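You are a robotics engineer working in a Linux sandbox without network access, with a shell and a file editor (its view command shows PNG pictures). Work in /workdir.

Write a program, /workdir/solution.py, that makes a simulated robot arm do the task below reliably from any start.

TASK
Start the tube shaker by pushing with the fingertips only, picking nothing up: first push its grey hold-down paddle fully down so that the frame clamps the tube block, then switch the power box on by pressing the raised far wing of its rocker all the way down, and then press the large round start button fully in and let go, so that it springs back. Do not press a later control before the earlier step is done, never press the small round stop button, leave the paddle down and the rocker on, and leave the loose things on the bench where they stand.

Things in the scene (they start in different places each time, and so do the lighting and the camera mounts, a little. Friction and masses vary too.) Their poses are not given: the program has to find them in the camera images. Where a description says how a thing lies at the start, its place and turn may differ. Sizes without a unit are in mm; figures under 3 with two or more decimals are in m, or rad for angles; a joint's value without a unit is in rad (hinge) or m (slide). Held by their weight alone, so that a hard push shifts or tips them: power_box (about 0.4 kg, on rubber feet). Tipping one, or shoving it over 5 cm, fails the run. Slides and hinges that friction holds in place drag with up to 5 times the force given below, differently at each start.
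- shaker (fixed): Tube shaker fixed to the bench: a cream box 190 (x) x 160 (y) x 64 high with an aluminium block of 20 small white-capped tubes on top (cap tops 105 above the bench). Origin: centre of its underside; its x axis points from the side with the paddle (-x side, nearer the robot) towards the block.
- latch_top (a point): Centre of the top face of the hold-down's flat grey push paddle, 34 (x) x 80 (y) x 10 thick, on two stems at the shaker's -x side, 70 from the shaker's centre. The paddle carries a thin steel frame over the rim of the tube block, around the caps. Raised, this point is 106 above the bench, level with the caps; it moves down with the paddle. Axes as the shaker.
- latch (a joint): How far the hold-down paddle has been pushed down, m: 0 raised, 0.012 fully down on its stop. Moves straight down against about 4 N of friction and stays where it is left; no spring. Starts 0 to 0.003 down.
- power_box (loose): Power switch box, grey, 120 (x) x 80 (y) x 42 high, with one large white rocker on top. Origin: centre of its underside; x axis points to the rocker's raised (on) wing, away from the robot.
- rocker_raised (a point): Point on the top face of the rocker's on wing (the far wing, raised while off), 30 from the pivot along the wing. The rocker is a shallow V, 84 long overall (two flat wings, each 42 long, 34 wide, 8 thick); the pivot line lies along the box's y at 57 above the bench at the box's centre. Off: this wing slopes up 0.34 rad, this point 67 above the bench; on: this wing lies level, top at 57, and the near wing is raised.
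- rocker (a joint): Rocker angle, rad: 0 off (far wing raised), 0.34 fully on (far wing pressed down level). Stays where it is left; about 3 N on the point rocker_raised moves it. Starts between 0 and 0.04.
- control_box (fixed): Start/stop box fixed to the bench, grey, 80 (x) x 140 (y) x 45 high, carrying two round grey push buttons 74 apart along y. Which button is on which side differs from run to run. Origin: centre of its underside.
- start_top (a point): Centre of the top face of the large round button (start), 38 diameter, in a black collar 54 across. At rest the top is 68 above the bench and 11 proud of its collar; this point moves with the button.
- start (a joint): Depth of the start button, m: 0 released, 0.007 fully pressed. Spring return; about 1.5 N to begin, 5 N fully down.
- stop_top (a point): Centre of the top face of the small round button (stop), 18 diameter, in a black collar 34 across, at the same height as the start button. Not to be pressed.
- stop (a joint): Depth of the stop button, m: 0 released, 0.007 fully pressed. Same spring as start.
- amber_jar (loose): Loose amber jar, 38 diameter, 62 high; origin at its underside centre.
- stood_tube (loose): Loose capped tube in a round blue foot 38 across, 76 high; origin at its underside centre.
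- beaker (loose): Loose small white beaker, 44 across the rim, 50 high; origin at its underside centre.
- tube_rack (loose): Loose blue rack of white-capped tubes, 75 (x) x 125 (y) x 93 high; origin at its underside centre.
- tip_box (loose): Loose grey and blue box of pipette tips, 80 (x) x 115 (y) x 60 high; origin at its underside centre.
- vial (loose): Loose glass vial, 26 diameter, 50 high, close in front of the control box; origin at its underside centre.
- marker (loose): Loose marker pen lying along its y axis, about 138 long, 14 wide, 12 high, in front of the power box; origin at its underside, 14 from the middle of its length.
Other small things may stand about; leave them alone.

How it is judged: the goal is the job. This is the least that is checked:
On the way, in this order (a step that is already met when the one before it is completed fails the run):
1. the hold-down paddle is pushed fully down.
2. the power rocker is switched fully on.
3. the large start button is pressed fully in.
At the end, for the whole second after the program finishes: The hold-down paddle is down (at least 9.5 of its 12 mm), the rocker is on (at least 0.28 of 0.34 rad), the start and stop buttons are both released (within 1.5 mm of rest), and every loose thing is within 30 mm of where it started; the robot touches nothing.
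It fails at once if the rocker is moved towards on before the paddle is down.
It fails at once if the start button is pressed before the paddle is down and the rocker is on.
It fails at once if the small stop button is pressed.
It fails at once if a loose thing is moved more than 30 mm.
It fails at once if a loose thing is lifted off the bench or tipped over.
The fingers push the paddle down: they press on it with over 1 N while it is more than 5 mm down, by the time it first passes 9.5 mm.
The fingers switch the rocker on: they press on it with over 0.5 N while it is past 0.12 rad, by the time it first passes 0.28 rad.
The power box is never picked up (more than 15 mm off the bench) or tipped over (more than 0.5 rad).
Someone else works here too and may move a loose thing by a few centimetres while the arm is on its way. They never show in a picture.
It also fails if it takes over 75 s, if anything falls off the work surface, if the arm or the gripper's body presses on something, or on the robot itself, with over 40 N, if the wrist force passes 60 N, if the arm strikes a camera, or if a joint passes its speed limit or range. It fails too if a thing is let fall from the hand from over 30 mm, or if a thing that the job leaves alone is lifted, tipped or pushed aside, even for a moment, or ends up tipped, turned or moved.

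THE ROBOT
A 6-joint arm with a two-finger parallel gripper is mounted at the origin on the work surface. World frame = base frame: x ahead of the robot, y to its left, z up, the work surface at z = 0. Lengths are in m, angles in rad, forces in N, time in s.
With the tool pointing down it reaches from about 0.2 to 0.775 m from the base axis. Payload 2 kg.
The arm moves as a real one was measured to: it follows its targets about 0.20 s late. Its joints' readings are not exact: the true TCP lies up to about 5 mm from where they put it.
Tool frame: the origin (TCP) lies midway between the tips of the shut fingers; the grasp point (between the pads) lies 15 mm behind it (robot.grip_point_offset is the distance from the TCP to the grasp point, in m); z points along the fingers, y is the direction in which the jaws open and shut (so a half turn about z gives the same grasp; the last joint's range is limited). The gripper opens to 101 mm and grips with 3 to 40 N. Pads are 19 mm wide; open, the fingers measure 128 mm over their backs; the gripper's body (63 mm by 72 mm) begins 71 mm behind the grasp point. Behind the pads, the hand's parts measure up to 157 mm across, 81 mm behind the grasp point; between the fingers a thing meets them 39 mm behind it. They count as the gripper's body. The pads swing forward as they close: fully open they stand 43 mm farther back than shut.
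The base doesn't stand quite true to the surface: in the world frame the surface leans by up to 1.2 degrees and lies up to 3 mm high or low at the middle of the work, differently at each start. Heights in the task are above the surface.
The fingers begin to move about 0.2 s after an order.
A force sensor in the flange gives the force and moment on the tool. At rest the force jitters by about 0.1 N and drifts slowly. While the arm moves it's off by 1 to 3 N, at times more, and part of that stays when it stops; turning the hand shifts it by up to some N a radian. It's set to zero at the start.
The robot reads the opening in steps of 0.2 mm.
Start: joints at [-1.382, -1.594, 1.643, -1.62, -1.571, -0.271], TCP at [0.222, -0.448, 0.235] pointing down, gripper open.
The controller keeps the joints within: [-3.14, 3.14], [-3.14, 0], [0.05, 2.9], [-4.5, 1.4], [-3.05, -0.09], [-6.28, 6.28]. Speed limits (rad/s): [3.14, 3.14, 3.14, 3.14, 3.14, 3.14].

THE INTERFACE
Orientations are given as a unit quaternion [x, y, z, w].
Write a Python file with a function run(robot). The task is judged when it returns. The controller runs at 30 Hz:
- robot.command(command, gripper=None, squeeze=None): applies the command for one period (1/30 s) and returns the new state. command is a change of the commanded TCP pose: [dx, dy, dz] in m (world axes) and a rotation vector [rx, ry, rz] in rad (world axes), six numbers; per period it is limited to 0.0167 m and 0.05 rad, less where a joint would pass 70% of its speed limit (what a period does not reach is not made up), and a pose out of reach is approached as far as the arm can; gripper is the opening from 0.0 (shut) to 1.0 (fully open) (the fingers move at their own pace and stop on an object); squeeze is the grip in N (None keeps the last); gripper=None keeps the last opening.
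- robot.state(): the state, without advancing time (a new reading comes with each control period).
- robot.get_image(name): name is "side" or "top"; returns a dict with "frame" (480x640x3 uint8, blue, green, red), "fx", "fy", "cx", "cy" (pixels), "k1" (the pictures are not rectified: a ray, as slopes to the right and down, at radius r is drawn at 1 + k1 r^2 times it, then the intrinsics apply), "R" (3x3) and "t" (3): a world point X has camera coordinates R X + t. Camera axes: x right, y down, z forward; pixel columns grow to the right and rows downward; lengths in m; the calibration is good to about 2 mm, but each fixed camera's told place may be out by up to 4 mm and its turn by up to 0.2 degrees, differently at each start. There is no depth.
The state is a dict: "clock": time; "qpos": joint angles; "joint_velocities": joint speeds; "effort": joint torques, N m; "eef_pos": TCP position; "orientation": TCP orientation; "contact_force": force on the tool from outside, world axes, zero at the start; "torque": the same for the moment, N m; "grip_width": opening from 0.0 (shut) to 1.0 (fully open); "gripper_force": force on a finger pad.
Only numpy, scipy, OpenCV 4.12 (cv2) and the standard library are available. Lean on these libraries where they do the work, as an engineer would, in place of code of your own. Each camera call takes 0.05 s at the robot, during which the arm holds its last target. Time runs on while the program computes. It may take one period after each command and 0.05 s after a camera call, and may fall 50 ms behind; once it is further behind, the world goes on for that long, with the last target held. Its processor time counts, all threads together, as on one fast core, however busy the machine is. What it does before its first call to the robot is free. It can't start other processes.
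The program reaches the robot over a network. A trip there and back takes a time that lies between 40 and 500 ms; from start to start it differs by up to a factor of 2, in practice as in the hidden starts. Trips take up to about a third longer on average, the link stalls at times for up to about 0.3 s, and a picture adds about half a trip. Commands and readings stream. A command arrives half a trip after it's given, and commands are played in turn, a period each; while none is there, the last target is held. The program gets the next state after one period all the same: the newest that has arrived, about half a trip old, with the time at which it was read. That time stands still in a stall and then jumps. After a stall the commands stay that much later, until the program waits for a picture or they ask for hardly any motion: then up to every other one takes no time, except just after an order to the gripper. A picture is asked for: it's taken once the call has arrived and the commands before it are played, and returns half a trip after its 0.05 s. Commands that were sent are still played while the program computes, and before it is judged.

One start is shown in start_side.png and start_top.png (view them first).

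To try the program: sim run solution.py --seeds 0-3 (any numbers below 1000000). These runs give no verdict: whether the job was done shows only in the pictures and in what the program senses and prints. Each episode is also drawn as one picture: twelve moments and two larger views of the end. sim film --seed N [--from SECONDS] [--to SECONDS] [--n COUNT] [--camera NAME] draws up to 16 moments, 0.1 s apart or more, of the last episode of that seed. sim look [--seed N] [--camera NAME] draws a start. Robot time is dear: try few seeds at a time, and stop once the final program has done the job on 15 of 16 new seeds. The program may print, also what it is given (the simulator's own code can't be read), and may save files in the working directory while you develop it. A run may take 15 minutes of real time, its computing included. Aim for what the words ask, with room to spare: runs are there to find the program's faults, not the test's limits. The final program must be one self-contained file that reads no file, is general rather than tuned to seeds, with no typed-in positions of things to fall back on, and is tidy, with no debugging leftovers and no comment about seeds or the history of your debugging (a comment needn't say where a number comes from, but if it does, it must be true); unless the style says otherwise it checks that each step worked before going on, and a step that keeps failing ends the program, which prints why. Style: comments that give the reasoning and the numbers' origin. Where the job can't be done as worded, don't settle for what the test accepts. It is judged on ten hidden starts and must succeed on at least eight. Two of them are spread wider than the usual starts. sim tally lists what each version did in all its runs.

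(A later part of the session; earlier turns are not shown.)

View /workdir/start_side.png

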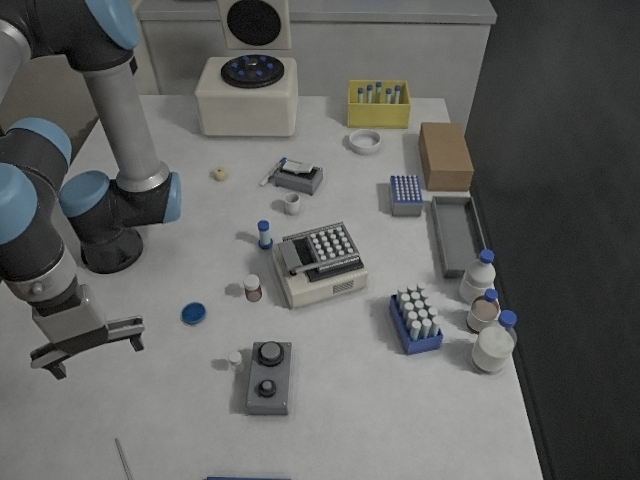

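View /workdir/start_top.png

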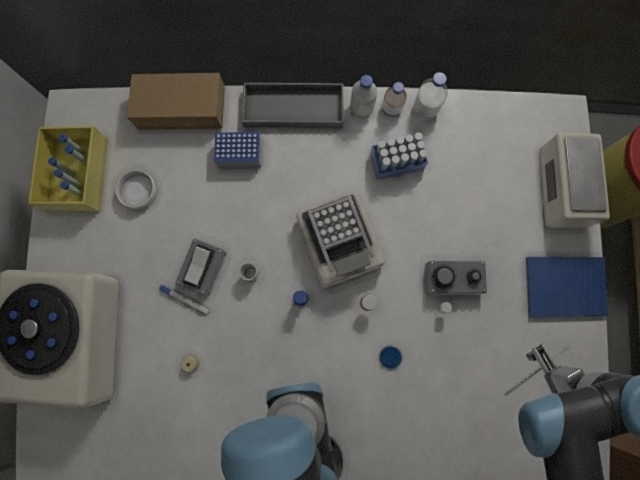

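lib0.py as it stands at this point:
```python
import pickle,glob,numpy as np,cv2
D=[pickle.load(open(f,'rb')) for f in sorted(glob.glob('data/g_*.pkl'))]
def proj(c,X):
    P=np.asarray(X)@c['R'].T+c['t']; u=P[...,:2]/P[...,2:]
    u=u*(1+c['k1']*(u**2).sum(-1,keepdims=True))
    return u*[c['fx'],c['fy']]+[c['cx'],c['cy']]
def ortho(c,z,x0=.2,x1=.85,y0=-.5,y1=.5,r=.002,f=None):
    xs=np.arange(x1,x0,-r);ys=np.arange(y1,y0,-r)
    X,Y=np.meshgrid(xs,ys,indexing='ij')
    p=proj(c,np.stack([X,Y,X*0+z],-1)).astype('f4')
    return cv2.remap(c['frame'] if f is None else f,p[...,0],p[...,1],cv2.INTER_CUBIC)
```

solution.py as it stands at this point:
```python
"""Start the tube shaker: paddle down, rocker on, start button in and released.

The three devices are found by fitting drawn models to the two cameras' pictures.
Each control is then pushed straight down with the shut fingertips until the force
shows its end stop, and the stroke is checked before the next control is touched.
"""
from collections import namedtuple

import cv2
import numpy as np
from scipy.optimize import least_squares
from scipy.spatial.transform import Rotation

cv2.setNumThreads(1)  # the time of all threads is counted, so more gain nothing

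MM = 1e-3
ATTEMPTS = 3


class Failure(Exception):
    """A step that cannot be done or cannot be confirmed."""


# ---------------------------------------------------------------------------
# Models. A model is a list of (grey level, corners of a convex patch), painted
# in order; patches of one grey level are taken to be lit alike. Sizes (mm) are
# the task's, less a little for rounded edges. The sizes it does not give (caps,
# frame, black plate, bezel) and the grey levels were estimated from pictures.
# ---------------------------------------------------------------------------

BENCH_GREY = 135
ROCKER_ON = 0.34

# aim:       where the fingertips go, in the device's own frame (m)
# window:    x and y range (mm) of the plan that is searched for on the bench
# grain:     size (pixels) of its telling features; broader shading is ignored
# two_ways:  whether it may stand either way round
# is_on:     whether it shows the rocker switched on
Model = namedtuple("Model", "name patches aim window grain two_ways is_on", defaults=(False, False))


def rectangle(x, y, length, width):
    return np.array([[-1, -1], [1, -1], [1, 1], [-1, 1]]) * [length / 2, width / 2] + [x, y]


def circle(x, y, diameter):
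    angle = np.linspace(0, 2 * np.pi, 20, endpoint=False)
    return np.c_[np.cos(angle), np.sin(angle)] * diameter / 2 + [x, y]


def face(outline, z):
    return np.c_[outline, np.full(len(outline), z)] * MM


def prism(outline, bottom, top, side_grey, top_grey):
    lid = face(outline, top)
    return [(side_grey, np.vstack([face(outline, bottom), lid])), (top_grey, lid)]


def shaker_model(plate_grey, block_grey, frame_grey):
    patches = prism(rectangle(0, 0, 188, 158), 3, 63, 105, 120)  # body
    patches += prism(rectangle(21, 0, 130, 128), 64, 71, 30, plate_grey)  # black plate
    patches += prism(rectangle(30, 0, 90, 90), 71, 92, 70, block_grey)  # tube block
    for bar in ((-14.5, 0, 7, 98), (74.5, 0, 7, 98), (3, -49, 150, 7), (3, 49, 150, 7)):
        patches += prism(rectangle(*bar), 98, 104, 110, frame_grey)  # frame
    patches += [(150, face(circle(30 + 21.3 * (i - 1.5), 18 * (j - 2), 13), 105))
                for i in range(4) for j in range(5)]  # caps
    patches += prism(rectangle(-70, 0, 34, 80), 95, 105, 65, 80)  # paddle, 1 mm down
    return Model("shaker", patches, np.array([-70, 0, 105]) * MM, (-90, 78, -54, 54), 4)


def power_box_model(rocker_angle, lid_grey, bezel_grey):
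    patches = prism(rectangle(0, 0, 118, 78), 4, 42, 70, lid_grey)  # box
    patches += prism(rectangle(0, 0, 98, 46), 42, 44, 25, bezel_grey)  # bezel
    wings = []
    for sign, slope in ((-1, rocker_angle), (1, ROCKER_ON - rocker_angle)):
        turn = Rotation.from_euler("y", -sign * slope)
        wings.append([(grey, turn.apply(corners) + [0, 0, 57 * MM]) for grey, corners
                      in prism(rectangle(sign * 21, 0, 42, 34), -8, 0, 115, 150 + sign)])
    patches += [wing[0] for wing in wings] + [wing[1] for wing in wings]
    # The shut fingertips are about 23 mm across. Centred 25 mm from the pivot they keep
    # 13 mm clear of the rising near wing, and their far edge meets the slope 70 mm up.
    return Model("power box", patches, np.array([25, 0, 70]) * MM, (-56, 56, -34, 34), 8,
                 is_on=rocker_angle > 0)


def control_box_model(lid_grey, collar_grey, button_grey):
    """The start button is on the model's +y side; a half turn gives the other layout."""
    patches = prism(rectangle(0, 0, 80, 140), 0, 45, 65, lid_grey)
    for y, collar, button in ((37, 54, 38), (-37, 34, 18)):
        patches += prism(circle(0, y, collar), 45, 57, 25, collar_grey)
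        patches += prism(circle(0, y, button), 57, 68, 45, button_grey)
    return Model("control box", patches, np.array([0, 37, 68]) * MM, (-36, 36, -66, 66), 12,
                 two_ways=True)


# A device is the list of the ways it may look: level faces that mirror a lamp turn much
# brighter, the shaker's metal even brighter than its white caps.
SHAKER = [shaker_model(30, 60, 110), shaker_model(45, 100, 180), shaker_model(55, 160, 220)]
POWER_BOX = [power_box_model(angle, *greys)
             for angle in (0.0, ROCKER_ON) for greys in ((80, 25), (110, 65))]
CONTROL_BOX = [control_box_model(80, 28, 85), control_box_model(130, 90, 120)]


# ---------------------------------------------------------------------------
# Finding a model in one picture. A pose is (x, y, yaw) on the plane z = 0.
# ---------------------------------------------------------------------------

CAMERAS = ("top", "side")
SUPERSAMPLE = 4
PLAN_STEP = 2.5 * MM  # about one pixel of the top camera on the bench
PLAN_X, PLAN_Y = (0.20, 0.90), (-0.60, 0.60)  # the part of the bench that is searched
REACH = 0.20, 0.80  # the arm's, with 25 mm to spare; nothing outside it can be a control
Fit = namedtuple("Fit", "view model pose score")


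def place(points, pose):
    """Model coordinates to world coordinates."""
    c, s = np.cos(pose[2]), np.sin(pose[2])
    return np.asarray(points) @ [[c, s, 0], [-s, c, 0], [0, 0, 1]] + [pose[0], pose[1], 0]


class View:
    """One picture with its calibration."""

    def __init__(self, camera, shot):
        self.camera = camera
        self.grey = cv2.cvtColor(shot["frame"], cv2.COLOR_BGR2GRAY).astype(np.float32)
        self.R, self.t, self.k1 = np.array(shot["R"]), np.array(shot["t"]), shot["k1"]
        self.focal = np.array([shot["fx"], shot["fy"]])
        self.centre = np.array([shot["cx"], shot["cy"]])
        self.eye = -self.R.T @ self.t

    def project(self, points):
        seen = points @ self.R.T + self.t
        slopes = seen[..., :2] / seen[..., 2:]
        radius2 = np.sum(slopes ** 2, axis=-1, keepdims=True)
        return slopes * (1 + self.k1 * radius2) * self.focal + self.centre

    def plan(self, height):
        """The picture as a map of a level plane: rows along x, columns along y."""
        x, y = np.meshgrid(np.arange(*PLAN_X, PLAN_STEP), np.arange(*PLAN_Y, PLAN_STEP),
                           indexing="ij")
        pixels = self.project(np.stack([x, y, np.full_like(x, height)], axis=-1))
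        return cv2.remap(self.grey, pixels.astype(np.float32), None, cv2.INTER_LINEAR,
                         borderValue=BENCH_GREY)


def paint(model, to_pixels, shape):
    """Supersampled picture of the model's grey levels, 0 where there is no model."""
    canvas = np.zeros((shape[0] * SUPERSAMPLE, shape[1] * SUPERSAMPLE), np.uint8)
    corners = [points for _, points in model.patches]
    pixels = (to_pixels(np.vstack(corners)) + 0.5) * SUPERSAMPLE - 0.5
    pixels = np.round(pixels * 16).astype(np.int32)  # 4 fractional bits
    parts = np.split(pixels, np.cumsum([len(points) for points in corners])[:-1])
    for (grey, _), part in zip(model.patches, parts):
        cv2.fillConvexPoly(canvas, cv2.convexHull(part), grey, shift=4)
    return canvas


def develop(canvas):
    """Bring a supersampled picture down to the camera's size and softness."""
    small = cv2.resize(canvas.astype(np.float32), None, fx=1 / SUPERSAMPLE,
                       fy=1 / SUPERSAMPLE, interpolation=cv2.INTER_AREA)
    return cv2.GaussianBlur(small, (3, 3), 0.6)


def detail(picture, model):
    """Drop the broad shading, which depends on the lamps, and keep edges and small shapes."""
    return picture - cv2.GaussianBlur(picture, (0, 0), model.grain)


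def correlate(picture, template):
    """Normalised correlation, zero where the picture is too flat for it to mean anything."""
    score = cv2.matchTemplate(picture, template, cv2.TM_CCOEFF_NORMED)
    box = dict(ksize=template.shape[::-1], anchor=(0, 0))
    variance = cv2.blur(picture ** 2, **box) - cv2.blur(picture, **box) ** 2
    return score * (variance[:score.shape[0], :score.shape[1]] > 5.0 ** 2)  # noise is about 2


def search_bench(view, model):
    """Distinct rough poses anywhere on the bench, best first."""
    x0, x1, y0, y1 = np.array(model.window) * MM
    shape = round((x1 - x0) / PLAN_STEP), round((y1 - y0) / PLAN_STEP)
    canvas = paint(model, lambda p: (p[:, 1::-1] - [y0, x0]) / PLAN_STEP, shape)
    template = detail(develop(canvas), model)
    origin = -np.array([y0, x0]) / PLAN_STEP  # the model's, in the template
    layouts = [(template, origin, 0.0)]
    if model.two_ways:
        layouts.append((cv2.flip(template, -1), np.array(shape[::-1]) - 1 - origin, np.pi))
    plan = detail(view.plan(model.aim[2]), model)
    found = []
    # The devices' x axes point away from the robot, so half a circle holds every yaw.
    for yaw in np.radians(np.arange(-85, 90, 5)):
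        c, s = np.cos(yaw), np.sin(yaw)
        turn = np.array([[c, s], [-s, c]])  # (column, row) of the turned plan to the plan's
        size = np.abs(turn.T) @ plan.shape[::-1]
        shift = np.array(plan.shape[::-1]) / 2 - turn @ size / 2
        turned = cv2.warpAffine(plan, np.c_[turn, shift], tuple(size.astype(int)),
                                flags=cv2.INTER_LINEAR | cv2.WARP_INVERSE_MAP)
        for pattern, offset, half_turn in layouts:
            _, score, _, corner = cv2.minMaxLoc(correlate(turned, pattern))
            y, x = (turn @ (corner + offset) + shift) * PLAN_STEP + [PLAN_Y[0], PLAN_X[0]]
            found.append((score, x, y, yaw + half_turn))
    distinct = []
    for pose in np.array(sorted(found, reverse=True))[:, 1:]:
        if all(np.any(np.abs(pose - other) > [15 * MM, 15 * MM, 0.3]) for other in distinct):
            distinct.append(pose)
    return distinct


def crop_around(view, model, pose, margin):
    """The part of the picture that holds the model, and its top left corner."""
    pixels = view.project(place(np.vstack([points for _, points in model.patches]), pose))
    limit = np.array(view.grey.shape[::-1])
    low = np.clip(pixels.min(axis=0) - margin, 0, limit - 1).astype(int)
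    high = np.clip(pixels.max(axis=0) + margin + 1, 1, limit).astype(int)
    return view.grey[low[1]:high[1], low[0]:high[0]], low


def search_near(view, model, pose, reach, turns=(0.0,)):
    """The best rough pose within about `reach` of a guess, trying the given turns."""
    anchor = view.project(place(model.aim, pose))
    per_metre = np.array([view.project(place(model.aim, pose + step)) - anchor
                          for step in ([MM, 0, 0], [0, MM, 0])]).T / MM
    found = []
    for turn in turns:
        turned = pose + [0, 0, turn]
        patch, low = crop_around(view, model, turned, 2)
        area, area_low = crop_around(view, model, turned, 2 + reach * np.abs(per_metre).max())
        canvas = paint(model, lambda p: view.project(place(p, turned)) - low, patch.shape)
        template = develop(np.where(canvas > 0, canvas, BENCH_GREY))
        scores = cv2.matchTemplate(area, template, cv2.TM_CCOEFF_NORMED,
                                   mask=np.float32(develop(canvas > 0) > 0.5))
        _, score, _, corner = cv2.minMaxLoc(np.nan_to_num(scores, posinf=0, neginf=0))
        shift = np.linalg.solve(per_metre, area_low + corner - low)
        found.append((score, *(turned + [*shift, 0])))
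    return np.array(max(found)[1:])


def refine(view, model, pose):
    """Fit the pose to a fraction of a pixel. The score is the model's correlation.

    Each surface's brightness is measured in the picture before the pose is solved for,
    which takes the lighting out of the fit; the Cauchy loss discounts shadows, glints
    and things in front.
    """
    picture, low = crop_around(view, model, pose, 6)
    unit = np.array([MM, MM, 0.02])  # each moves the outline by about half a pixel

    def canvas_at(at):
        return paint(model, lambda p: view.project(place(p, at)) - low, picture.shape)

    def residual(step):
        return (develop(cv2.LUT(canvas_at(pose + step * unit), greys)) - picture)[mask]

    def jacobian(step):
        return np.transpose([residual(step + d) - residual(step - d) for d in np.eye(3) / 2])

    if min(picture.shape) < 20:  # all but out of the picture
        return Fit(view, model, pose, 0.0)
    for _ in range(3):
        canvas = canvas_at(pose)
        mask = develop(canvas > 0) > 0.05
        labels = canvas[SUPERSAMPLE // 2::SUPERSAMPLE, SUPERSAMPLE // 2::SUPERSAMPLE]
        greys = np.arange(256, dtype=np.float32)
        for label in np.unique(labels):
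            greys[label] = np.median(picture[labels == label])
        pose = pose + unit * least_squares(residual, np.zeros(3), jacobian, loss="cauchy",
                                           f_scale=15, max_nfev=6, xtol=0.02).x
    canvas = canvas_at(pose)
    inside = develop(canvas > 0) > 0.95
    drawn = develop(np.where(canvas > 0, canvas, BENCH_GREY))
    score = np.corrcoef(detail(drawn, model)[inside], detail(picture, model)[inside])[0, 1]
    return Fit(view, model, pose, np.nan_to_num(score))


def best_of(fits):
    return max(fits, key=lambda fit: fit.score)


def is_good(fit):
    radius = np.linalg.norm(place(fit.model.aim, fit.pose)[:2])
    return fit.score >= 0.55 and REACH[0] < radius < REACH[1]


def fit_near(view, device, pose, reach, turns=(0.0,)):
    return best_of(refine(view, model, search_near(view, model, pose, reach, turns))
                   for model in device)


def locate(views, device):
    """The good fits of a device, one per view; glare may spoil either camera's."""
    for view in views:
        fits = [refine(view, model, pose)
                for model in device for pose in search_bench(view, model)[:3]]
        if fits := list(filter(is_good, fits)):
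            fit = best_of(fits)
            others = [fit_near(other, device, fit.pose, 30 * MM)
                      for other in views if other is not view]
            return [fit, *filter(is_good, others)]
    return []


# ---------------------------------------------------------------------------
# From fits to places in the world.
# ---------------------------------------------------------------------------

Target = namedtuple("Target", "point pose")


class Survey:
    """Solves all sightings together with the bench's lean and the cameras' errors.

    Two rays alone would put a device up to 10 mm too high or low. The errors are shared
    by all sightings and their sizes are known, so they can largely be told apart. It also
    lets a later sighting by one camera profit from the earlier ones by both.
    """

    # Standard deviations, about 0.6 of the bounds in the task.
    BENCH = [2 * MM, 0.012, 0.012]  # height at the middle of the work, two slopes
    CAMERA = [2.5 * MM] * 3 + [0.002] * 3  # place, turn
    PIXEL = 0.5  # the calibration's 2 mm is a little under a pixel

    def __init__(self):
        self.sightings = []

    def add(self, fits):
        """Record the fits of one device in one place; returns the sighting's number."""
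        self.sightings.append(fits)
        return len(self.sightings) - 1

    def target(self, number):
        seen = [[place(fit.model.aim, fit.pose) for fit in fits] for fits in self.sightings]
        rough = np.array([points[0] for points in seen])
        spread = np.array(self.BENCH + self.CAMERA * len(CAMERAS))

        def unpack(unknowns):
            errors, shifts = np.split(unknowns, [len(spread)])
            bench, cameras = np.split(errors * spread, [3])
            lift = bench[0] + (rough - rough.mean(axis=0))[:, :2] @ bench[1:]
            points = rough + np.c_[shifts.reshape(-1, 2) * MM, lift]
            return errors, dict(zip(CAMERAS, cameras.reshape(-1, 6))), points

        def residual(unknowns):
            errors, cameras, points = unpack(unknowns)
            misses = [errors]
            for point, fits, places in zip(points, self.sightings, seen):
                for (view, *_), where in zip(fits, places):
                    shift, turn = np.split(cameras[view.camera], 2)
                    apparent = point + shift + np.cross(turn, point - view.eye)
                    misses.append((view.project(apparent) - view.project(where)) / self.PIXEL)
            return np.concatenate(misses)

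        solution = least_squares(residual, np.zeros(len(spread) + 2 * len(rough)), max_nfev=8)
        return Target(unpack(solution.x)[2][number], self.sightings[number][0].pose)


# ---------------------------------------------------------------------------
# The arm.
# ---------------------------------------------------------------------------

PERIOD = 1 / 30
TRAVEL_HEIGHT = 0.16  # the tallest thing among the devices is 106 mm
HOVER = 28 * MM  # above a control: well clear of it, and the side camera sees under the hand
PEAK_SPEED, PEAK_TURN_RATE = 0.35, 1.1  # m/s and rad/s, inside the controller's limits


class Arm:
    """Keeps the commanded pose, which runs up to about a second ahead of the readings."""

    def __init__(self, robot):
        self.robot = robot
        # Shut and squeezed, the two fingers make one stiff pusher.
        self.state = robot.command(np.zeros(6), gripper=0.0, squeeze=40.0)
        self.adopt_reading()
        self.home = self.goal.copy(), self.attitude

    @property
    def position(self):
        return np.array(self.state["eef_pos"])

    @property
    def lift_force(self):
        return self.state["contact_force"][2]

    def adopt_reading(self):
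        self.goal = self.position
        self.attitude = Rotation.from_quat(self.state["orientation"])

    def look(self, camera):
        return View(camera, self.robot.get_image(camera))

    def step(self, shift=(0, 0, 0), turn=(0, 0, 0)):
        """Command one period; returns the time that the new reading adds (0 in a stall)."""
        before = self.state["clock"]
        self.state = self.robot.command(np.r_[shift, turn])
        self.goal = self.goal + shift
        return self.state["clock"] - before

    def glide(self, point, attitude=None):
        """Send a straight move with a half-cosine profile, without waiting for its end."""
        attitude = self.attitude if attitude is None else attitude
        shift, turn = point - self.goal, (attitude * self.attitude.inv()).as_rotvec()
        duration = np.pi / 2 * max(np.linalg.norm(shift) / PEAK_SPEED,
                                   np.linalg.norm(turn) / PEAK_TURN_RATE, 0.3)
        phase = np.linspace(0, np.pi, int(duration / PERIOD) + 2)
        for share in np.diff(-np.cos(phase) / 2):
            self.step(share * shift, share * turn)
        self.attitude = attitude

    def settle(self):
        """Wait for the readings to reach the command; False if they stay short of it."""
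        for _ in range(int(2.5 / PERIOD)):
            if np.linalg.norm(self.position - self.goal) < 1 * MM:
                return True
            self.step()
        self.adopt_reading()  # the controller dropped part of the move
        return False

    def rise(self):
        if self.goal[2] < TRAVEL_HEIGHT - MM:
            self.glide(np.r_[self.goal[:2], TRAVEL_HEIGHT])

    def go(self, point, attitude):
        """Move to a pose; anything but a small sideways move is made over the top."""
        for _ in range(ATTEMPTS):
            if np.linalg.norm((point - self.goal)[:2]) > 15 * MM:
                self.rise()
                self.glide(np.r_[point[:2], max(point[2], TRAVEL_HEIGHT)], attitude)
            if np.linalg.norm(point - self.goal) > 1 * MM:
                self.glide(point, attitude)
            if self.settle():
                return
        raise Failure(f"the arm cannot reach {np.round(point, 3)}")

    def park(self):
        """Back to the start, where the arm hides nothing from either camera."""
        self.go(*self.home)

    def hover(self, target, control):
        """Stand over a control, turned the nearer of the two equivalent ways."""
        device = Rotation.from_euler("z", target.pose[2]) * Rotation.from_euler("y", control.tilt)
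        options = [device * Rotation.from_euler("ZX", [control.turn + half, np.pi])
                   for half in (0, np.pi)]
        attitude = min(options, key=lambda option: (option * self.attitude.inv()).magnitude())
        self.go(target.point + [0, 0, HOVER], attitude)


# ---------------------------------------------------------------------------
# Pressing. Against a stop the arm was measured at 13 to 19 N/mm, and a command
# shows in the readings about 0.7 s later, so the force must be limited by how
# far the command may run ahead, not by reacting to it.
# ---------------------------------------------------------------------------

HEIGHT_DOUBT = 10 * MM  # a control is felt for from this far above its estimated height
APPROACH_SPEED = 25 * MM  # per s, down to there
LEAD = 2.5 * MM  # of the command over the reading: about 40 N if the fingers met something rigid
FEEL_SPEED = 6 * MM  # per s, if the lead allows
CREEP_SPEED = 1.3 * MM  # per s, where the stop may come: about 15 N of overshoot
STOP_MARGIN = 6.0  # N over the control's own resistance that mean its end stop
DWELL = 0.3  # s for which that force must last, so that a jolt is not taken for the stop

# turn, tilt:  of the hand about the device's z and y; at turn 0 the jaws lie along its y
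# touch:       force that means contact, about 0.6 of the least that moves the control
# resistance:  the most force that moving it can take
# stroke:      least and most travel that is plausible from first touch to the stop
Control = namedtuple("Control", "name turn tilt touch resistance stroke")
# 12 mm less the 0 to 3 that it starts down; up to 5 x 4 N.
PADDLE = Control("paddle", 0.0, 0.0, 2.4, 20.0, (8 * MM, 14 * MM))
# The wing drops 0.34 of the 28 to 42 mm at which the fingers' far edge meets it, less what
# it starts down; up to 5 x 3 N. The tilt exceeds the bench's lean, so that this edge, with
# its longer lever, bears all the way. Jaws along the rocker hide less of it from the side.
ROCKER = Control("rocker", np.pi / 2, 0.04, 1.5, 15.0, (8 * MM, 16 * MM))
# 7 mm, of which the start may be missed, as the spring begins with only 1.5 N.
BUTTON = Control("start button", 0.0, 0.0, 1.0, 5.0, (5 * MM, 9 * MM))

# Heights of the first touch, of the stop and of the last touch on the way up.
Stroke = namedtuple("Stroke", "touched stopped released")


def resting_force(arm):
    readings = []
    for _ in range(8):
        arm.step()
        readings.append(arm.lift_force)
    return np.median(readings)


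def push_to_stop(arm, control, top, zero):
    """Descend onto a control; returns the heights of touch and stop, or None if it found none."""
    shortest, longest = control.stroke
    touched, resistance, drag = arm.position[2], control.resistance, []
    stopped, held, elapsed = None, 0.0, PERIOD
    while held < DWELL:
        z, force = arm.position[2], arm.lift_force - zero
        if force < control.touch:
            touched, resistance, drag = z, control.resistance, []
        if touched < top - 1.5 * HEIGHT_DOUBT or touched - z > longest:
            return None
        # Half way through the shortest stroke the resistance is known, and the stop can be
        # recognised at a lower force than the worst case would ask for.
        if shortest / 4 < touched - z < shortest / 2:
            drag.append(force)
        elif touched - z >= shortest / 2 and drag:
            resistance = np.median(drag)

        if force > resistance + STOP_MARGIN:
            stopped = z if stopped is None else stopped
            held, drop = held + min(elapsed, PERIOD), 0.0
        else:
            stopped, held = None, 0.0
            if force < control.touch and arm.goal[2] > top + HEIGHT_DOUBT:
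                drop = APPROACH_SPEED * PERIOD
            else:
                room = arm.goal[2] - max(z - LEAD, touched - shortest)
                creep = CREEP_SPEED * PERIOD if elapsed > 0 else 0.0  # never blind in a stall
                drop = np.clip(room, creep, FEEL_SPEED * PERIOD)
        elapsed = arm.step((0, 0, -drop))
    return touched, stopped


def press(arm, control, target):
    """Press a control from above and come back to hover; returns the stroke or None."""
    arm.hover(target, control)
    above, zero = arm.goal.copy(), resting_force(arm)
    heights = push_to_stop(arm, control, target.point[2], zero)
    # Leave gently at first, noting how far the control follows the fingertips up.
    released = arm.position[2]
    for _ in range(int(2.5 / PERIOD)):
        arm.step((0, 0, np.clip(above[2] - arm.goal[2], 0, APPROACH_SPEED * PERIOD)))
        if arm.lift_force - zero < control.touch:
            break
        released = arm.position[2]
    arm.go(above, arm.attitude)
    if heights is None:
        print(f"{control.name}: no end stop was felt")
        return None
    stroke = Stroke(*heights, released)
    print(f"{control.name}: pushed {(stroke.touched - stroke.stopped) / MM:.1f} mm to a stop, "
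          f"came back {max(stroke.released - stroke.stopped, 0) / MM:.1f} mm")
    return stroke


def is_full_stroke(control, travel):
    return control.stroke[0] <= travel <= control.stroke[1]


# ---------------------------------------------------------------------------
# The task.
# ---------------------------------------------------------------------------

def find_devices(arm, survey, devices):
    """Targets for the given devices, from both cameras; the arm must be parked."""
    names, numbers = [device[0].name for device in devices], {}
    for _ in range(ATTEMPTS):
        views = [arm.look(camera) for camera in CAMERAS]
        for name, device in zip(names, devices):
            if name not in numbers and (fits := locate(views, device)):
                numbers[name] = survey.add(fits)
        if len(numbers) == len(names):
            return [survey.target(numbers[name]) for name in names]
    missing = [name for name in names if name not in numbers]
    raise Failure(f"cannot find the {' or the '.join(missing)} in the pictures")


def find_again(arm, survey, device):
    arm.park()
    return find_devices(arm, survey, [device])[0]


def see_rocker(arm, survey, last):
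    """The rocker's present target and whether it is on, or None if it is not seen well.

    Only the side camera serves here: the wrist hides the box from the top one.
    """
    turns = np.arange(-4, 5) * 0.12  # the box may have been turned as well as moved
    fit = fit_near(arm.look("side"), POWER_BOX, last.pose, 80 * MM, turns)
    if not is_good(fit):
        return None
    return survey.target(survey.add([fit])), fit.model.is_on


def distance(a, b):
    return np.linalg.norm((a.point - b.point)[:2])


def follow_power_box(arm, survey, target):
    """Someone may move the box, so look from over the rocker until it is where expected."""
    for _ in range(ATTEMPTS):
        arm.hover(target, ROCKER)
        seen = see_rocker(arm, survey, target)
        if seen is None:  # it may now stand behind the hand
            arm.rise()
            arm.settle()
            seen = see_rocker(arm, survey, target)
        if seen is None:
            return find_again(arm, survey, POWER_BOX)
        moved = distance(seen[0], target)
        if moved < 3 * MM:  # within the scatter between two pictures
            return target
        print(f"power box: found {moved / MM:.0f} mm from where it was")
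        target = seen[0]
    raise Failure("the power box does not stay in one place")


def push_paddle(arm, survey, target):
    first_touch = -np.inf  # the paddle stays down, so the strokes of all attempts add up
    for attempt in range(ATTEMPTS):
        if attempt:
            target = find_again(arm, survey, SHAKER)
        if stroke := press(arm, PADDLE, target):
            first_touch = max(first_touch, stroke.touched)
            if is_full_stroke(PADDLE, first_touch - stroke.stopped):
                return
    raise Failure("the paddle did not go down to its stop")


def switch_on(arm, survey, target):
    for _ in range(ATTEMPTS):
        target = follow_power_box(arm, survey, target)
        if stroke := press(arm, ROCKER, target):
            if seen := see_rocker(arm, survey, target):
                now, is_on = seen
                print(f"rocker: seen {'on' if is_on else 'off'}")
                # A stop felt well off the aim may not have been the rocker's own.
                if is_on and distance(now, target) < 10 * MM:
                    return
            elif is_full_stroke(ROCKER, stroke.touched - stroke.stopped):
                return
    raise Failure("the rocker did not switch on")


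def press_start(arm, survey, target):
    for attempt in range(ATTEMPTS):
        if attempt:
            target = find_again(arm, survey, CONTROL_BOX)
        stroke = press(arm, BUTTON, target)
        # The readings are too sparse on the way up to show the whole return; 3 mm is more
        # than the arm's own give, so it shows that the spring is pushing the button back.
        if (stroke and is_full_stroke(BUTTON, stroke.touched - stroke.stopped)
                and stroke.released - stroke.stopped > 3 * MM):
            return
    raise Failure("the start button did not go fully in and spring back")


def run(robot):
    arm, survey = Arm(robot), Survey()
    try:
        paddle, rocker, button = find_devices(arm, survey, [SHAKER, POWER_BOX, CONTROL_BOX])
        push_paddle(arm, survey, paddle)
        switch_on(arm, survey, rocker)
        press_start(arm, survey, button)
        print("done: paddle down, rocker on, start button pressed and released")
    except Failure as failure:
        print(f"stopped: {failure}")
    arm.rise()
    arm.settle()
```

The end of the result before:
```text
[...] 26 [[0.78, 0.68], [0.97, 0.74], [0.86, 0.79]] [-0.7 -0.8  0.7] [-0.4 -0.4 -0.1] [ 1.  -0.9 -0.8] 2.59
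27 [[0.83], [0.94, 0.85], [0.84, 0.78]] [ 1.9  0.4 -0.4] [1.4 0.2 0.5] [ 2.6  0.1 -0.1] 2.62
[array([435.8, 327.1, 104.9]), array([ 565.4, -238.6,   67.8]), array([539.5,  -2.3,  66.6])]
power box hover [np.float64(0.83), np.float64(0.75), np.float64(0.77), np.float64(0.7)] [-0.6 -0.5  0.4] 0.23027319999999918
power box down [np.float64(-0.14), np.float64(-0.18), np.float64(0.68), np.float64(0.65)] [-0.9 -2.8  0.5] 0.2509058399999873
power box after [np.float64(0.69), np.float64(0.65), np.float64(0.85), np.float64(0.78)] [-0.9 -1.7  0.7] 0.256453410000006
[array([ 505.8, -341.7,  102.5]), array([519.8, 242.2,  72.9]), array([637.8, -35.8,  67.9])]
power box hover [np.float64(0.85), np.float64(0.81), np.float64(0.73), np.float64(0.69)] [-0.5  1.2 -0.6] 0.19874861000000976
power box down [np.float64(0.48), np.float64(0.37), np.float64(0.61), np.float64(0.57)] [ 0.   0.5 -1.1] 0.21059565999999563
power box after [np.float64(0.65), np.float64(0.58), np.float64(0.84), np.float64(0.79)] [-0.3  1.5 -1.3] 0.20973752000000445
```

```bash
cd /workdir; python3 - <<'E'
s=open('solution.py').read()
def rep(a,b,n=1):
    global s
    assert s.count(a)==n,(a,s.count(a))
    s=s.replace(a,b)
rep('fit.score >= 0.55','fit.score >= MIN_SCORE')
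rep('''Fit = namedtuple(''','''MIN_SCORE = 0.58  # true fits were measured to score about 0.65 to 0.95
Fit = namedtuple(''')
a=s.index('def locate');b=s.index('# ------',a)
s=s[:a]+'''def locate(views, device):
    """The good fits of a device, at most one per view.

    Glare may spoil either picture, so unless both agree on what the first search finds,
    the next picture is searched too and the better supported answer is kept.
    """
    answers = [[]]
    for view in views:
        fits = [refine(view, model, pose)
                for model in device for pose in search_bench(view, model)[:3]]
        if fits := list(filter(is_good, fits)):
            fit = best_of(fits)
            others = [fit_near(other, device, fit.pose, 30 * MM)
                      for other in views if other is not view]
            answers.append([fit, *filter(is_good, others)])
            if len(answers[-1]) == len(views):
                break
    return max(answers, key=lambda fits: sum(fit.score for fit in fits))


'''+s[b:]
a=s.index('def switch_on');b=s.index('def press_start')
s=s[:a]+'''def switch_on(arm, survey, target):
    for _ in range(ATTEMPTS):
        target = follow_power_box(arm, survey, target)
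        if stroke := press(arm, ROCKER, target):
            now, seen_on = see_rocker(arm, survey, target) or (target, False)
            print(f"rocker: {'seen' if seen_on else 'not seen'} to be on")
            # Stroke or picture will do: glare may spoil the picture, and a second attempt
            # has little stroke left. But a stop felt well off the rocker's place is not its own.
            felt_on = is_full_stroke(ROCKER, stroke.touched - stroke.stopped)
            if (seen_on or felt_on) and distance(now, target) < 10 * MM:
                return
    raise Failure("the rocker did not switch on")


'''+s[b:]
open('solution.py','w').write(s)
E
cat > tail.py <<'E'


import pickle,time
_run=run
class Spy:
    def __init__(s,r):s.r=r;s.log=[];s.pics=[];s.ev=[]
    def command(s,*a,**k):
        st=s.r.command(*a,**k);s.log.append((np.array(a[0]),st));return st
    def get_image(s,n):
        p=s.r.get_image(n);s.pics.append((n,len(s.log),p));return p
_press=press
def press(arm,control,target):
    sp=arm.robot;i=len(sp.log);r=_press(arm,control,target)
    L=[l[1] for l in sp.log[i:]];F=np.array([l['contact_force'] for l in L])
    drag=[l['contact_force'][2] for l in L if r and r.stopped+.002<l['eef_pos'][2]<r.touched-.002]
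    print('   t %.1f-%.1f at %s touch-est %.1f drag %.1f peak Fz %.0f |F| %.0f'%(L[0]['clock'],L[-1]['clock'],np.round(target.point,3),(r.touched-target.point[2])*1e3 if r else np.nan,np.median(drag) if drag else np.nan,F[:,2].max(),np.linalg.norm(F,axis=1).max()))
    sp.ev.append((control.name,i,len(sp.log),target.point,target.pose));return r
def run(robot):
    sp=Spy(robot);_run(sp)
    sp.get_image('side');sp.get_image('top')
    pickle.dump((sp.log,sp.pics,sp.ev),open('data/r_%d.pkl'%time.time_ns(),'wb'))
E
cat solution.py tail.py > dev.py; sim run dev.py --seeds 2-5
```

```text
seed 2: ran (53.97 s, 4.42 s of it while the program computed)
  peaks (forces smoothed over 0.04 s; joint_speed as a share of its limit): {'wrist_N': 27.11, 'joint_speed': 0.47}
  printed:
    paddle: pushed 11.2 mm to a stop, came back 0.1 mm
       t 4.7-19.4 at [0.528 0.027 0.105] touch-est 0.9 drag 11.6 peak Fz 25 |F| 27
    rocker: pushed 13.1 mm to a stop, came back 0.2 mm
       t 23.6-36.2 at [0.573 0.331 0.073] touch-est 2.3 drag 4.8 peak Fz 15 |F| 15
    rocker: seen to be on
    start button: pushed 7.5 mm to a stop, came back 4.8 mm
       t 36.9-50.5 at [ 0.497 -0.227  0.065] touch-est 0.6 drag 3.4 peak Fz 16 |F| 18
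    done: paddle down, rocker on, start button pressed and released
seed 3: ran (56.44 s, 3.62 s of it while the program computed)
  peaks (forces smoothed over 0.04 s; joint_speed as a share of its limit): {'wrist_N': 24.64, 'joint_speed': 0.51}
  printed:
    paddle: pushed 11.8 mm to a stop, came back 0.0 mm
       t 4.1-20.3 at [0.454 0.186 0.103] touch-est 0.3 drag 5.8 peak Fz 23 |F| 26
    rocker: pushed 11.7 mm to a stop, came back 0.3 mm
       t 25.0-37.9 at [ 0.582 -0.292  0.07 ] touch-est -2.8 drag 3.3 peak Fz 14 |F| 14
    rocker: seen to be on
    start button: pushed 7.4 mm to a stop, came back 6.1 mm
       t 38.6-52.7 at [ 0.708 -0.119  0.069] touch-est 0.7 drag 3.2 peak Fz 13 |F| 14
    done: paddle down, rocker on, start button pressed and released
seed 4: ran (48.69 s, 3.52 s of it while the program computed)
  peaks (forces smoothed over 0.04 s; joint_speed as a share of its limit): {'wrist_N': 26.15, 'joint_speed': 0.51}
  printed:
    paddle: pushed 12.2 mm to a stop, came back 0.2 mm
       t 3.8-17.7 at [ 0.587 -0.085  0.105] touch-est 4.6 drag 11.8 peak Fz 24 |F| 25
    rocker: pushed 12.1 mm to a stop, came back 0.3 mm
       t 21.6-32.8 at [0.447 0.276 0.071] touch-est 1.3 drag 11.7 peak Fz 23 |F| 23
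    rocker: seen to be on
    start button: pushed 7.5 mm to a stop, came back 7.1 mm
       t 33.4-45.6 at [ 0.531 -0.363  0.067] touch-est 6.9 drag 3.4 peak Fz 13 |F| 13
    done: paddle down, rocker on, start button pressed and released
seed 5: ran (50.2 s, 3.52 s of it while the program computed)
  peaks (forces smoothed over 0.04 s; joint_speed as a share of its limit): {'wrist_N': 25.23, 'joint_speed': 0.45}
  printed:
    paddle: pushed 11.2 mm to a stop, came back 0.3 mm
       t 4.0-17.3 at [ 0.495 -0.288  0.1  ] touch-est 0.9 drag 11.6 peak Fz 23 |F| 26
    rocker: pushed 12.5 mm to a stop, came back 0.3 mm
       t 21.3-34.1 at [0.712 0.046 0.071] touch-est 0.1 drag 6.7 peak Fz 17 |F| 18
    rocker: seen to be on
    start button: pushed 7.3 mm to a stop, came back 6.2 mm
       t 34.6-46.9 at [0.505 0.294 0.072] touch-est 1.3 drag 3.5 peak Fz 14 |F| 17
    done: paddle down, rocker on, start button pressed and released
seed 2 drawn, picture: /workdir/pics/film_34_2.png
seed 3 drawn, picture: /workdir/pics/film_34_3.png
seed 4 drawn, picture: /workdir/pics/film_34_4.png
seed 5 drawn, picture: /workdir/pics/film_34_5.png
4 run
```

```bash
cd /workdir; sim tally; cat > sh2.py <<'E'
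from lib0 import *
import sys
np.set_printoptions(precision=1,suppress=True,linewidth=200)
log,pics,ev=pickle.load(open(sorted(glob.glob('data/r_*.pkl'))[-1],'rb'))
for f in sorted(glob.glob('data/r_*.pkl'))[-4:][:1]:
  log,pics,ev=pickle.load(open(f,'rb'))
  z=log[0][1]['eef_pos'][2]+np.cumsum([l[0][2] for l in log])
  for i in range(0,len(log),15):
    s=log[i][1];print('%.1f cmd %.1f z %.1f F %.1f'%(s['clock'],z[i]*1e3,s['eef_pos'][2]*1e3,s['contact_force'][2]))
E
python3 sh2.py
```

View /workdir/pics/film_34_3.png

```text
version 1, grab.py: 2 runs, on seeds 0-1; peak wrist force 0 N, highest fall 0 mm, largest shift of a thing to be left alone 0 mm
version 2, grab.py: 26 runs, on seeds 2-19,106,125,162,195,202,212,216,218; peak wrist force 0 N, highest fall 0 mm, largest shift of a thing to be left alone 0 mm
version 3, exp.py: 2 runs, on seeds 0-1; peak wrist force 48 N, highest fall 0 mm, largest shift of a thing to be left alone 0 mm
version 4, dev.py: 4 runs, on seeds 2-5; peak wrist force 27 N, highest fall 0 mm, largest shift of a thing to be left alone 0 mm
The program as it stands hasn't run.
0.0 cmd 235.0 z 235.0 F 0.0
4.5 cmd 217.7 z 234.3 F 0.6
5.0 cmd 181.7 z 212.9 F -0.2
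5.5 cmd 160.3 z 180.1 F -2.1
6.0 cmd 129.0 z 159.9 F 0.8
6.5 cmd 127.6 z 130.6 F -0.4
7.0 cmd 124.2 z 127.6 F 0.3
7.5 cmd 111.7 z 122.5 F 0.4
8.0 cmd 108.7 z 110.7 F -0.1
8.5 cmd 106.2 z 108.5 F 0.3
9.0 cmd 103.7 z 106.1 F 0.3
9.5 cmd 101.8 z 103.6 F 0.5
10.0 cmd 99.1 z 101.4 F 0.2
10.5 cmd 97.3 z 99.6 F 11.5
11.0 cmd 95.3 z 97.6 F 11.8
11.5 cmd 93.4 z 95.8 F 11.7
12.0 cmd 92.2 z 93.9 F 11.7
12.5 cmd 91.5 z 92.8 F 11.5
13.0 cmd 90.9 z 92.1 F 11.8
13.5 cmd 90.2 z 91.5 F 11.3
14.0 cmd 89.6 z 90.8 F 11.5
14.5 cmd 88.9 z 90.2 F 11.6
15.0 cmd 88.3 z 89.5 F 11.9
15.5 cmd 87.7 z 89.2 F 18.7
16.0 cmd 92.7 z 89.1 F 23.2
16.4 cmd 112.0 z 92.8 F 0.1
17.0 cmd 127.6 z 115.8 F 0.6
17.5 cmd 138.8 z 127.5 F -0.4
17.9 cmd 160.0 z 141.7 F -0.8
18.5 cmd 160.0 z 159.8 F -0.1
19.0 cmd 160.0 z 160.2 F -0.6
19.5 cmd 160.0 z 160.3 F -0.3
20.0 cmd 104.6 z 159.3 F 0.7
20.5 cmd 98.7 z 104.2 F -0.0
21.6 cmd 97.9 z 98.7 F 0.7
22.1 cmd 85.4 z 95.8 F 0.6
22.5 cmd 80.0 z 84.2 F 0.1
23.0 cmd 77.6 z 79.9 F 0.0
23.5 cmd 75.1 z 77.4 F -0.0
24.0 cmd 72.6 z 74.9 F 0.4
24.5 cmd 70.1 z 72.4 F 0.1
25.0 cmd 67.9 z 70.4 F 6.0
25.5 cmd 66.1 z 68.5 F 6.7
26.1 cmd 64.4 z 66.8 F 6.7
26.6 cmd 62.9 z 65.2 F 6.8
27.0 cmd 62.2 z 63.9 F 6.9
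27.4 cmd 61.6 z 63.4 F 6.8
28.0 cmd 61.1 z 62.8 F 6.9
28.5 cmd 60.5 z 62.2 F 6.7
29.1 cmd 59.8 z 61.5 F 6.6
29.6 cmd 59.2 z 60.9 F 6.4
30.0 cmd 58.7 z 60.3 F 6.5
30.5 cmd 58.0 z 59.7 F 6.4
31.0 cmd 57.4 z 59.1 F 6.6
31.6 cmd 56.8 z 58.6 F 9.1
32.0 cmd 56.1 z 58.4 F 12.7
32.5 cmd 57.7 z 58.2 F 16.6
33.0 cmd 69.9 z 59.2 F 0.0
33.5 cmd 98.7 z 73.1 F -0.3
33.9 cmd 98.7 z 97.0 F 0.4
35.1 cmd 159.3 z 102.7 F -1.6
35.6 cmd 160.0 z 156.8 F 0.2
36.1 cmd 160.0 z 160.1 F -0.8
36.6 cmd 160.0 z 160.2 F 1.1
37.1 cmd 150.1 z 160.1 F -0.4
37.6 cmd 100.3 z 151.7 F 0.7
38.1 cmd 100.3 z 103.2 F -0.2
38.6 cmd 97.8 z 100.3 F -0.1
39.1 cmd 85.3 z 95.9 F 1.0
39.6 cmd 81.5 z 85.3 F 0.7
40.1 cmd 78.9 z 81.3 F 0.2
40.6 cmd 76.6 z 78.9 F 0.2
41.1 cmd 73.9 z 76.2 F 0.8
41.6 cmd 71.3 z 73.6 F 0.5
42.1 cmd 68.9 z 71.4 F 2.6
42.6 cmd 68.1 z 69.2 F 3.6
43.1 cmd 67.4 z 68.2 F 4.0
43.6 cmd 66.8 z 67.6 F 4.2
44.1 cmd 66.1 z 67.0 F 4.8
44.6 cmd 65.5 z 66.4 F 6.0
45.1 cmd 65.2 z 66.2 F 12.5
45.6 cmd 76.0 z 66.5 F 4.5
46.1 cmd 88.4 z 76.9 F -0.1
46.6 cmd 100.3 z 89.8 F -0.6
47.1 cmd 115.2 z 100.1 F 0.1
47.6 cmd 160.0 z 123.7 F -1.0
```

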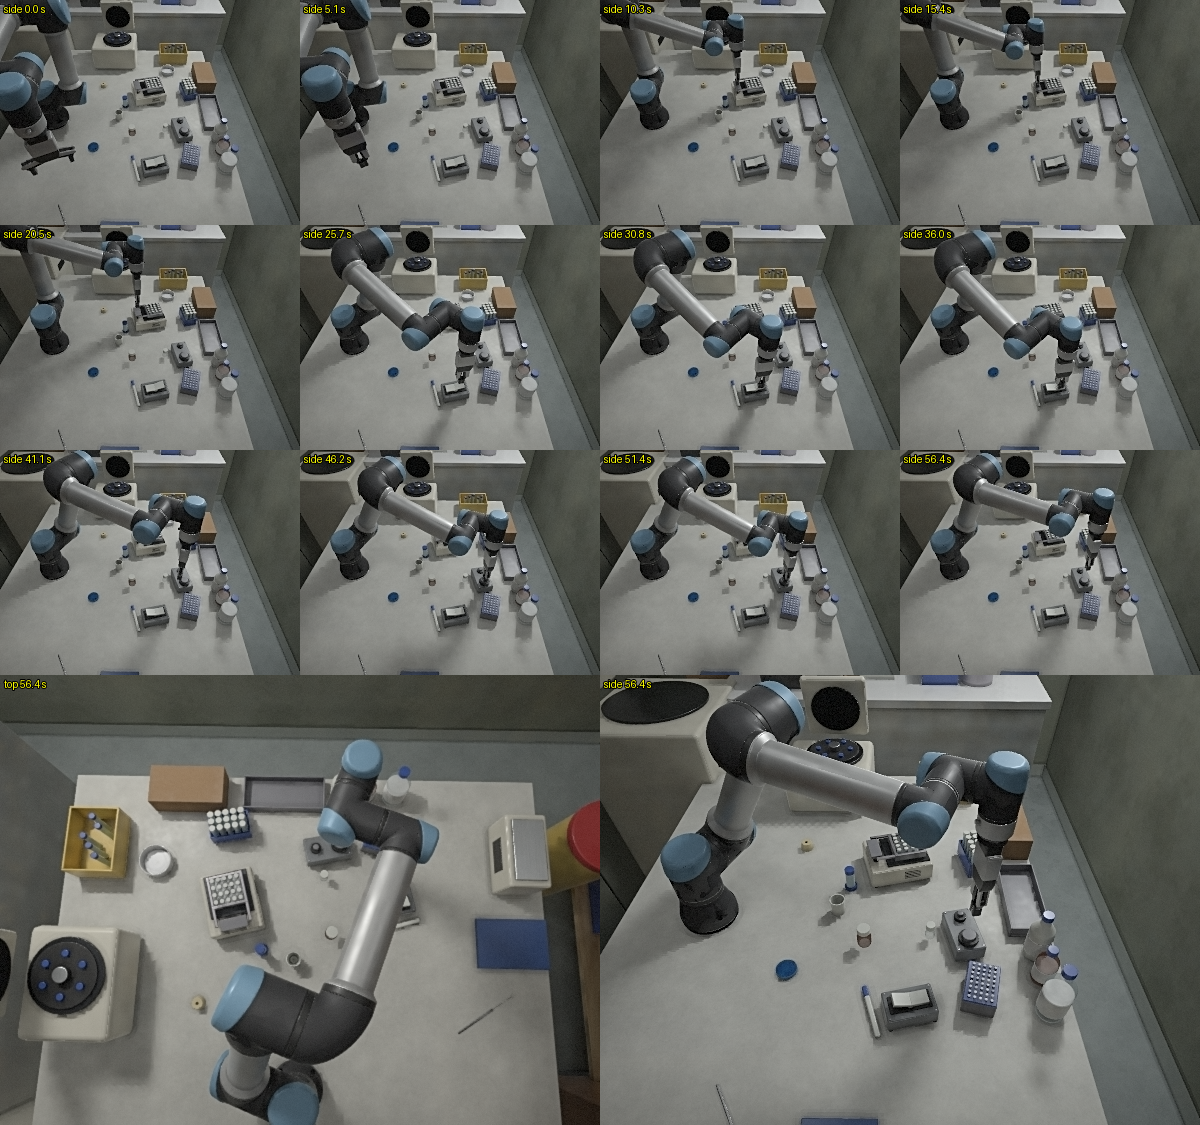

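```bash
cd /workdir; python3 - <<'E'
s=open('solution.py').read()
def rep(a,b,n=1):
    global s
    assert s.count(a)==n,(a,s.count(a))
    s=s.replace(a,b)
rep('''# stroke:      least and most travel that is plausible from first touch to the stop
''','''# stroke:      least and most travel that is plausible from first touch to the stop; the most
#              allows 1 mm of give, and LEAD for a touch that falls in a stall of the readings
''')
rep('(8 * MM, 14 * MM)','(8 * MM, 15.5 * MM)')
rep('(8 * MM, 16 * MM)','(8 * MM, 18 * MM)')
rep('(5 * MM, 9 * MM)','(5 * MM, 10.5 * MM)')
rep('''# Heights of the first touch, of the stop and of the last touch on the way up.''','''# Heights of the first touch, of the stop, and of the first reading free of it on the way up.''')
a=s.index('def resting_force');b=s.index('def is_full_stroke')
s=s[:a]+'''def push_to_stop(arm, control, top):
    """Descend onto a control; returns the heights of touch and stop, or None if it found none."""
    shortest, longest = control.stroke
    touched, resistance, drag = arm.position[2], control.resistance, []
    stopped, held, elapsed = None, 0.0, PERIOD
    while held < DWELL:
        z, force = arm.position[2], arm.lift_force
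        if force < control.touch or z > top + HEIGHT_DOUBT:
            # In free air the zero follows the sensor's drift, too slowly to hide a touch.
            arm.force_zero += np.clip(force, -1, 1) * 1.5 * min(elapsed, PERIOD)
        if force < control.touch:
            touched, resistance, drag = z, control.resistance, []
        if touched < top - 1.5 * HEIGHT_DOUBT or touched - z > longest:
            return None
        # Half way through the shortest stroke the resistance is known, and the stop can be
        # recognised at a lower force than the worst case would ask for.
        if shortest / 4 < touched - z < shortest / 2:
            drag.append(force)
        elif touched - z >= shortest / 2 and drag:
            resistance = np.median(drag)

        if force > resistance + STOP_MARGIN:
            stopped = z if stopped is None else stopped
            held, drop = held + min(elapsed, PERIOD), 0.0
        else:
            stopped, held = None, 0.0
            if force < control.touch and arm.goal[2] > top + HEIGHT_DOUBT:
                drop = APPROACH_SPEED * PERIOD
            else:
                room = arm.goal[2] - max(z - LEAD, touched - shortest)
                creep = CREEP_SPEED * PERIOD if elapsed > 0 else 0.0  # never blind in a stall
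                drop = np.clip(room, creep, FEEL_SPEED * PERIOD)
        elapsed = arm.step((0, 0, -drop))
    return touched, stopped


def let_go(arm, control, height):
    """Rise gently until free of the control; returns the height at which that was read."""
    for _ in range(int(2.5 / PERIOD)):
        arm.step((0, 0, np.clip(height - arm.goal[2], 0, APPROACH_SPEED * PERIOD)))
        if arm.lift_force < control.touch:
            break
    return arm.position[2]


def press(arm, control, target):
    """Press a control from above and come back to hover; returns the stroke or None."""
    arm.hover(target, control)
    arm.tare()
    above = arm.goal.copy()
    heights = push_to_stop(arm, control, target.point[2])
    released = let_go(arm, control, above[2])
    arm.glide(above)
    if heights is None:
        print(f"{control.name}: no end stop was felt")
        return None
    stroke = Stroke(*heights, released)
    print(f"{control.name}: pushed {(stroke.touched - stroke.stopped) / MM:.1f} mm to a stop, "
          f"free of it {(stroke.released - stroke.stopped) / MM:.1f} mm higher")
    return stroke


'''+s[b:]
rep('''        return self.state["contact_force"][2]
''','''        return self.state["contact_force"][2] - self.force_zero
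''')
rep('''        self.adopt_reading()
        self.home''','''        self.force_zero = 0.0
        self.adopt_reading()
        self.home''')
rep('''    def glide(self''','''    def tare(self):
        """Zero the force at rest, as every move and turn leaves the sensor a little off."""
        readings = []
        for _ in range(8):
            self.step()
            readings.append(self.lift_force)
        self.force_zero += np.median(readings)

    def glide(self''')
a=s.index('def push_paddle');b=s.index('def switch_on')
s=s[:a]+'''def push_paddle(arm, survey, target):
    first_touch = -np.inf  # the paddle stays down, so the strokes of all attempts add up
    for _ in range(ATTEMPTS):
        stroke = press(arm, PADDLE, target)
        if stroke is None:
            target = find_again(arm, survey, SHAKER)
            continue
        first_touch = max(first_touch, stroke.touched)
        if is_full_stroke(PADDLE, first_touch - stroke.stopped):
            return
    raise Failure("the paddle did not go down to its stop")


'''+s[b:]
rep('''        if stroke := press(arm, ROCKER, target):
''','''        if stroke := press(arm, ROCKER, target):
            arm.settle()
''')
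a=s.index('def press_start');b=s.index('def run')
s=s[:a]+'''def press_start(arm, survey, target):
    for _ in range(ATTEMPTS):
        stroke = press(arm, BUTTON, target)
        if stroke is None:
            target = find_again(arm, survey, CONTROL_BOX)
        # A button that stuck would be left behind at once; one that springs back keeps
        # pushing on the fingertips as they rise.
        elif (is_full_stroke(BUTTON, stroke.touched - stroke.stopped)
              and stroke.released - stroke.stopped > 3 * MM):
            return
    raise Failure("the start button did not go fully in and spring back")


'''+s[b:]
open('solution.py','w').write(s)
E
cat > inj1.py <<'E'

_fd=find_devices
def find_devices(arm,survey,devs):
    T=_fd(arm,survey,devs)
    if len(T)==3:
        d=np.array(OFFSET);T[1]=Target(T[1].point+[d[0],d[1],0],T[1].pose+d)
    return T
E
cat > inj2.py <<'E'

_fp=follow_power_box;_n=[0]
def follow_power_box(arm,survey,t):
    t=_fp(arm,survey,t);_n[0]+=1
    if _n[0]==1:
        d=place([-.04,0,0],[0,0,t.pose[2]]);t=Target(t.point+d,t.pose+d)
    return t
E
(cat solution.py tail.py; echo "OFFSET=[0.0,-0.045,0.25]"; cat inj1.py) > devA.py
(cat solution.py tail.py; echo "OFFSET=[-0.04,-0.025,-0.25]"; cat inj1.py) > devB.py
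cat solution.py tail.py inj2.py > devC.py
sim run devA.py --seeds 10-11; sim run devB.py --seeds 14; sim run devC.py --seeds 9
```

```text
seed 10: ran (50.89 s, 3.55 s of it while the program computed)
  peaks (forces smoothed over 0.04 s; joint_speed as a share of its limit): {'wrist_N': 28.94, 'joint_speed': 0.36}
  printed:
    paddle: pushed 9.9 mm to a stop, free of it 0.3 mm higher
       t 3.7-15.2 at [ 0.419 -0.291  0.105] touch-est 1.0 drag 11.7 peak Fz 26 |F| 29
    power box: found 47 mm from where it was
    rocker: pushed 12.4 mm to a stop, free of it 1.4 mm higher
       t 22.6-34.1 at [0.471 0.277 0.073] touch-est 1.8 drag 5.2 peak Fz 16 |F| 16
    rocker: seen to be on
    start button: pushed 7.3 mm to a stop, free of it 8.4 mm higher
       t 35.4-47.5 at [ 0.711 -0.095  0.066] touch-est 1.8 drag 3.4 peak Fz 13 |F| 15
    done: paddle down, rocker on, start button pressed and released
seed 11: ran (58.62 s, 4.54 s of it while the program computed)
  peaks (forces smoothed over 0.04 s; joint_speed as a share of its limit): {'wrist_N': 18.77, 'joint_speed': 0.5}
  printed:
    paddle: pushed 10.2 mm to a stop, free of it 0.2 mm higher
       t 3.6-16.6 at [ 0.619 -0.094  0.105] touch-est -1.4 drag 6.7 peak Fz 18 |F| 19
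    rocker: pushed 13.2 mm to a stop, free of it 0.6 mm higher
       t 26.1-40.9 at [ 0.482 -0.408  0.07 ] touch-est 0.9 drag 9.5 peak Fz 19 |F| 19
    rocker: seen to be on
    start button: pushed 7.5 mm to a stop, free of it 7.0 mm higher
       t 42.1-55.4 at [0.56  0.181 0.068] touch-est -2.3 drag 3.6 peak Fz 13 |F| 16
    done: paddle down, rocker on, start button pressed and released
seed 10 drawn, picture: /workdir/pics/film_36_10.png
seed 11 drawn, picture: /workdir/pics/film_36_11.png
2 run
seed 14: ran (50.22 s, 3.84 s of it while the program computed)
  peaks (forces smoothed over 0.04 s; joint_speed as a share of its limit): {'wrist_N': 17.44, 'joint_speed': 0.48}
  printed:
    paddle: pushed 12.1 mm to a stop, free of it 0.2 mm higher
       t 3.7-17.5 at [0.463 0.196 0.103] touch-est 1.1 drag 6.0 peak Fz 16 |F| 17
    power box: found 46 mm from where it was
    rocker: pushed 11.4 mm to a stop, free of it 0.4 mm higher
       t 25.2-35.1 at [ 0.428 -0.405  0.07 ] touch-est 1.1 drag 6.6 peak Fz 17 |F| 18
    rocker: seen to be on
    start button: pushed 7.3 mm to a stop, free of it 7.4 mm higher
       t 36.3-47.1 at [ 0.624 -0.103  0.067] touch-est 3.2 drag 3.3 peak Fz 13 |F| 14
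    done: paddle down, rocker on, start button pressed and released
seed 14 drawn, picture: /workdir/pics/film_37_14.png
1 run
seed 9: ran (64.07 s, 3.75 s of it while the program computed)
  peaks (forces smoothed over 0.04 s; joint_speed as a share of its limit): {'wrist_N': 35.02, 'joint_speed': 0.4}
  printed:
    paddle: pushed 9.9 mm to a stop, free of it 0.2 mm higher
       t 3.5-15.0 at [ 0.41  -0.311  0.108] touch-est 0.1 drag 3.8 peak Fz 17 |F| 20
    rocker: pushed 0.8 mm to a stop, free of it 0.9 mm higher
       t 19.8-30.0 at [0.557 0.212 0.069] touch-est -12.6 drag nan peak Fz 33 |F| 37
    rocker: not seen to be on
    power box: found 39 mm from where it was
    rocker: pushed 13.9 mm to a stop, free of it 0.6 mm higher
       t 34.5-47.0 at [0.596 0.209 0.069] touch-est -0.5 drag 3.1 peak Fz 13 |F| 15
    rocker: seen to be on
    start button: pushed 7.3 mm to a stop, free of it 7.5 mm higher
       t 48.2-60.8 at [0.648 0.042 0.067] touch-est -0.8 drag 3.0 peak Fz 14 |F| 19
    done: paddle down, rocker on, start button pressed and released
seed 9 drawn, picture: /workdir/pics/film_38_9.png
1 run
```

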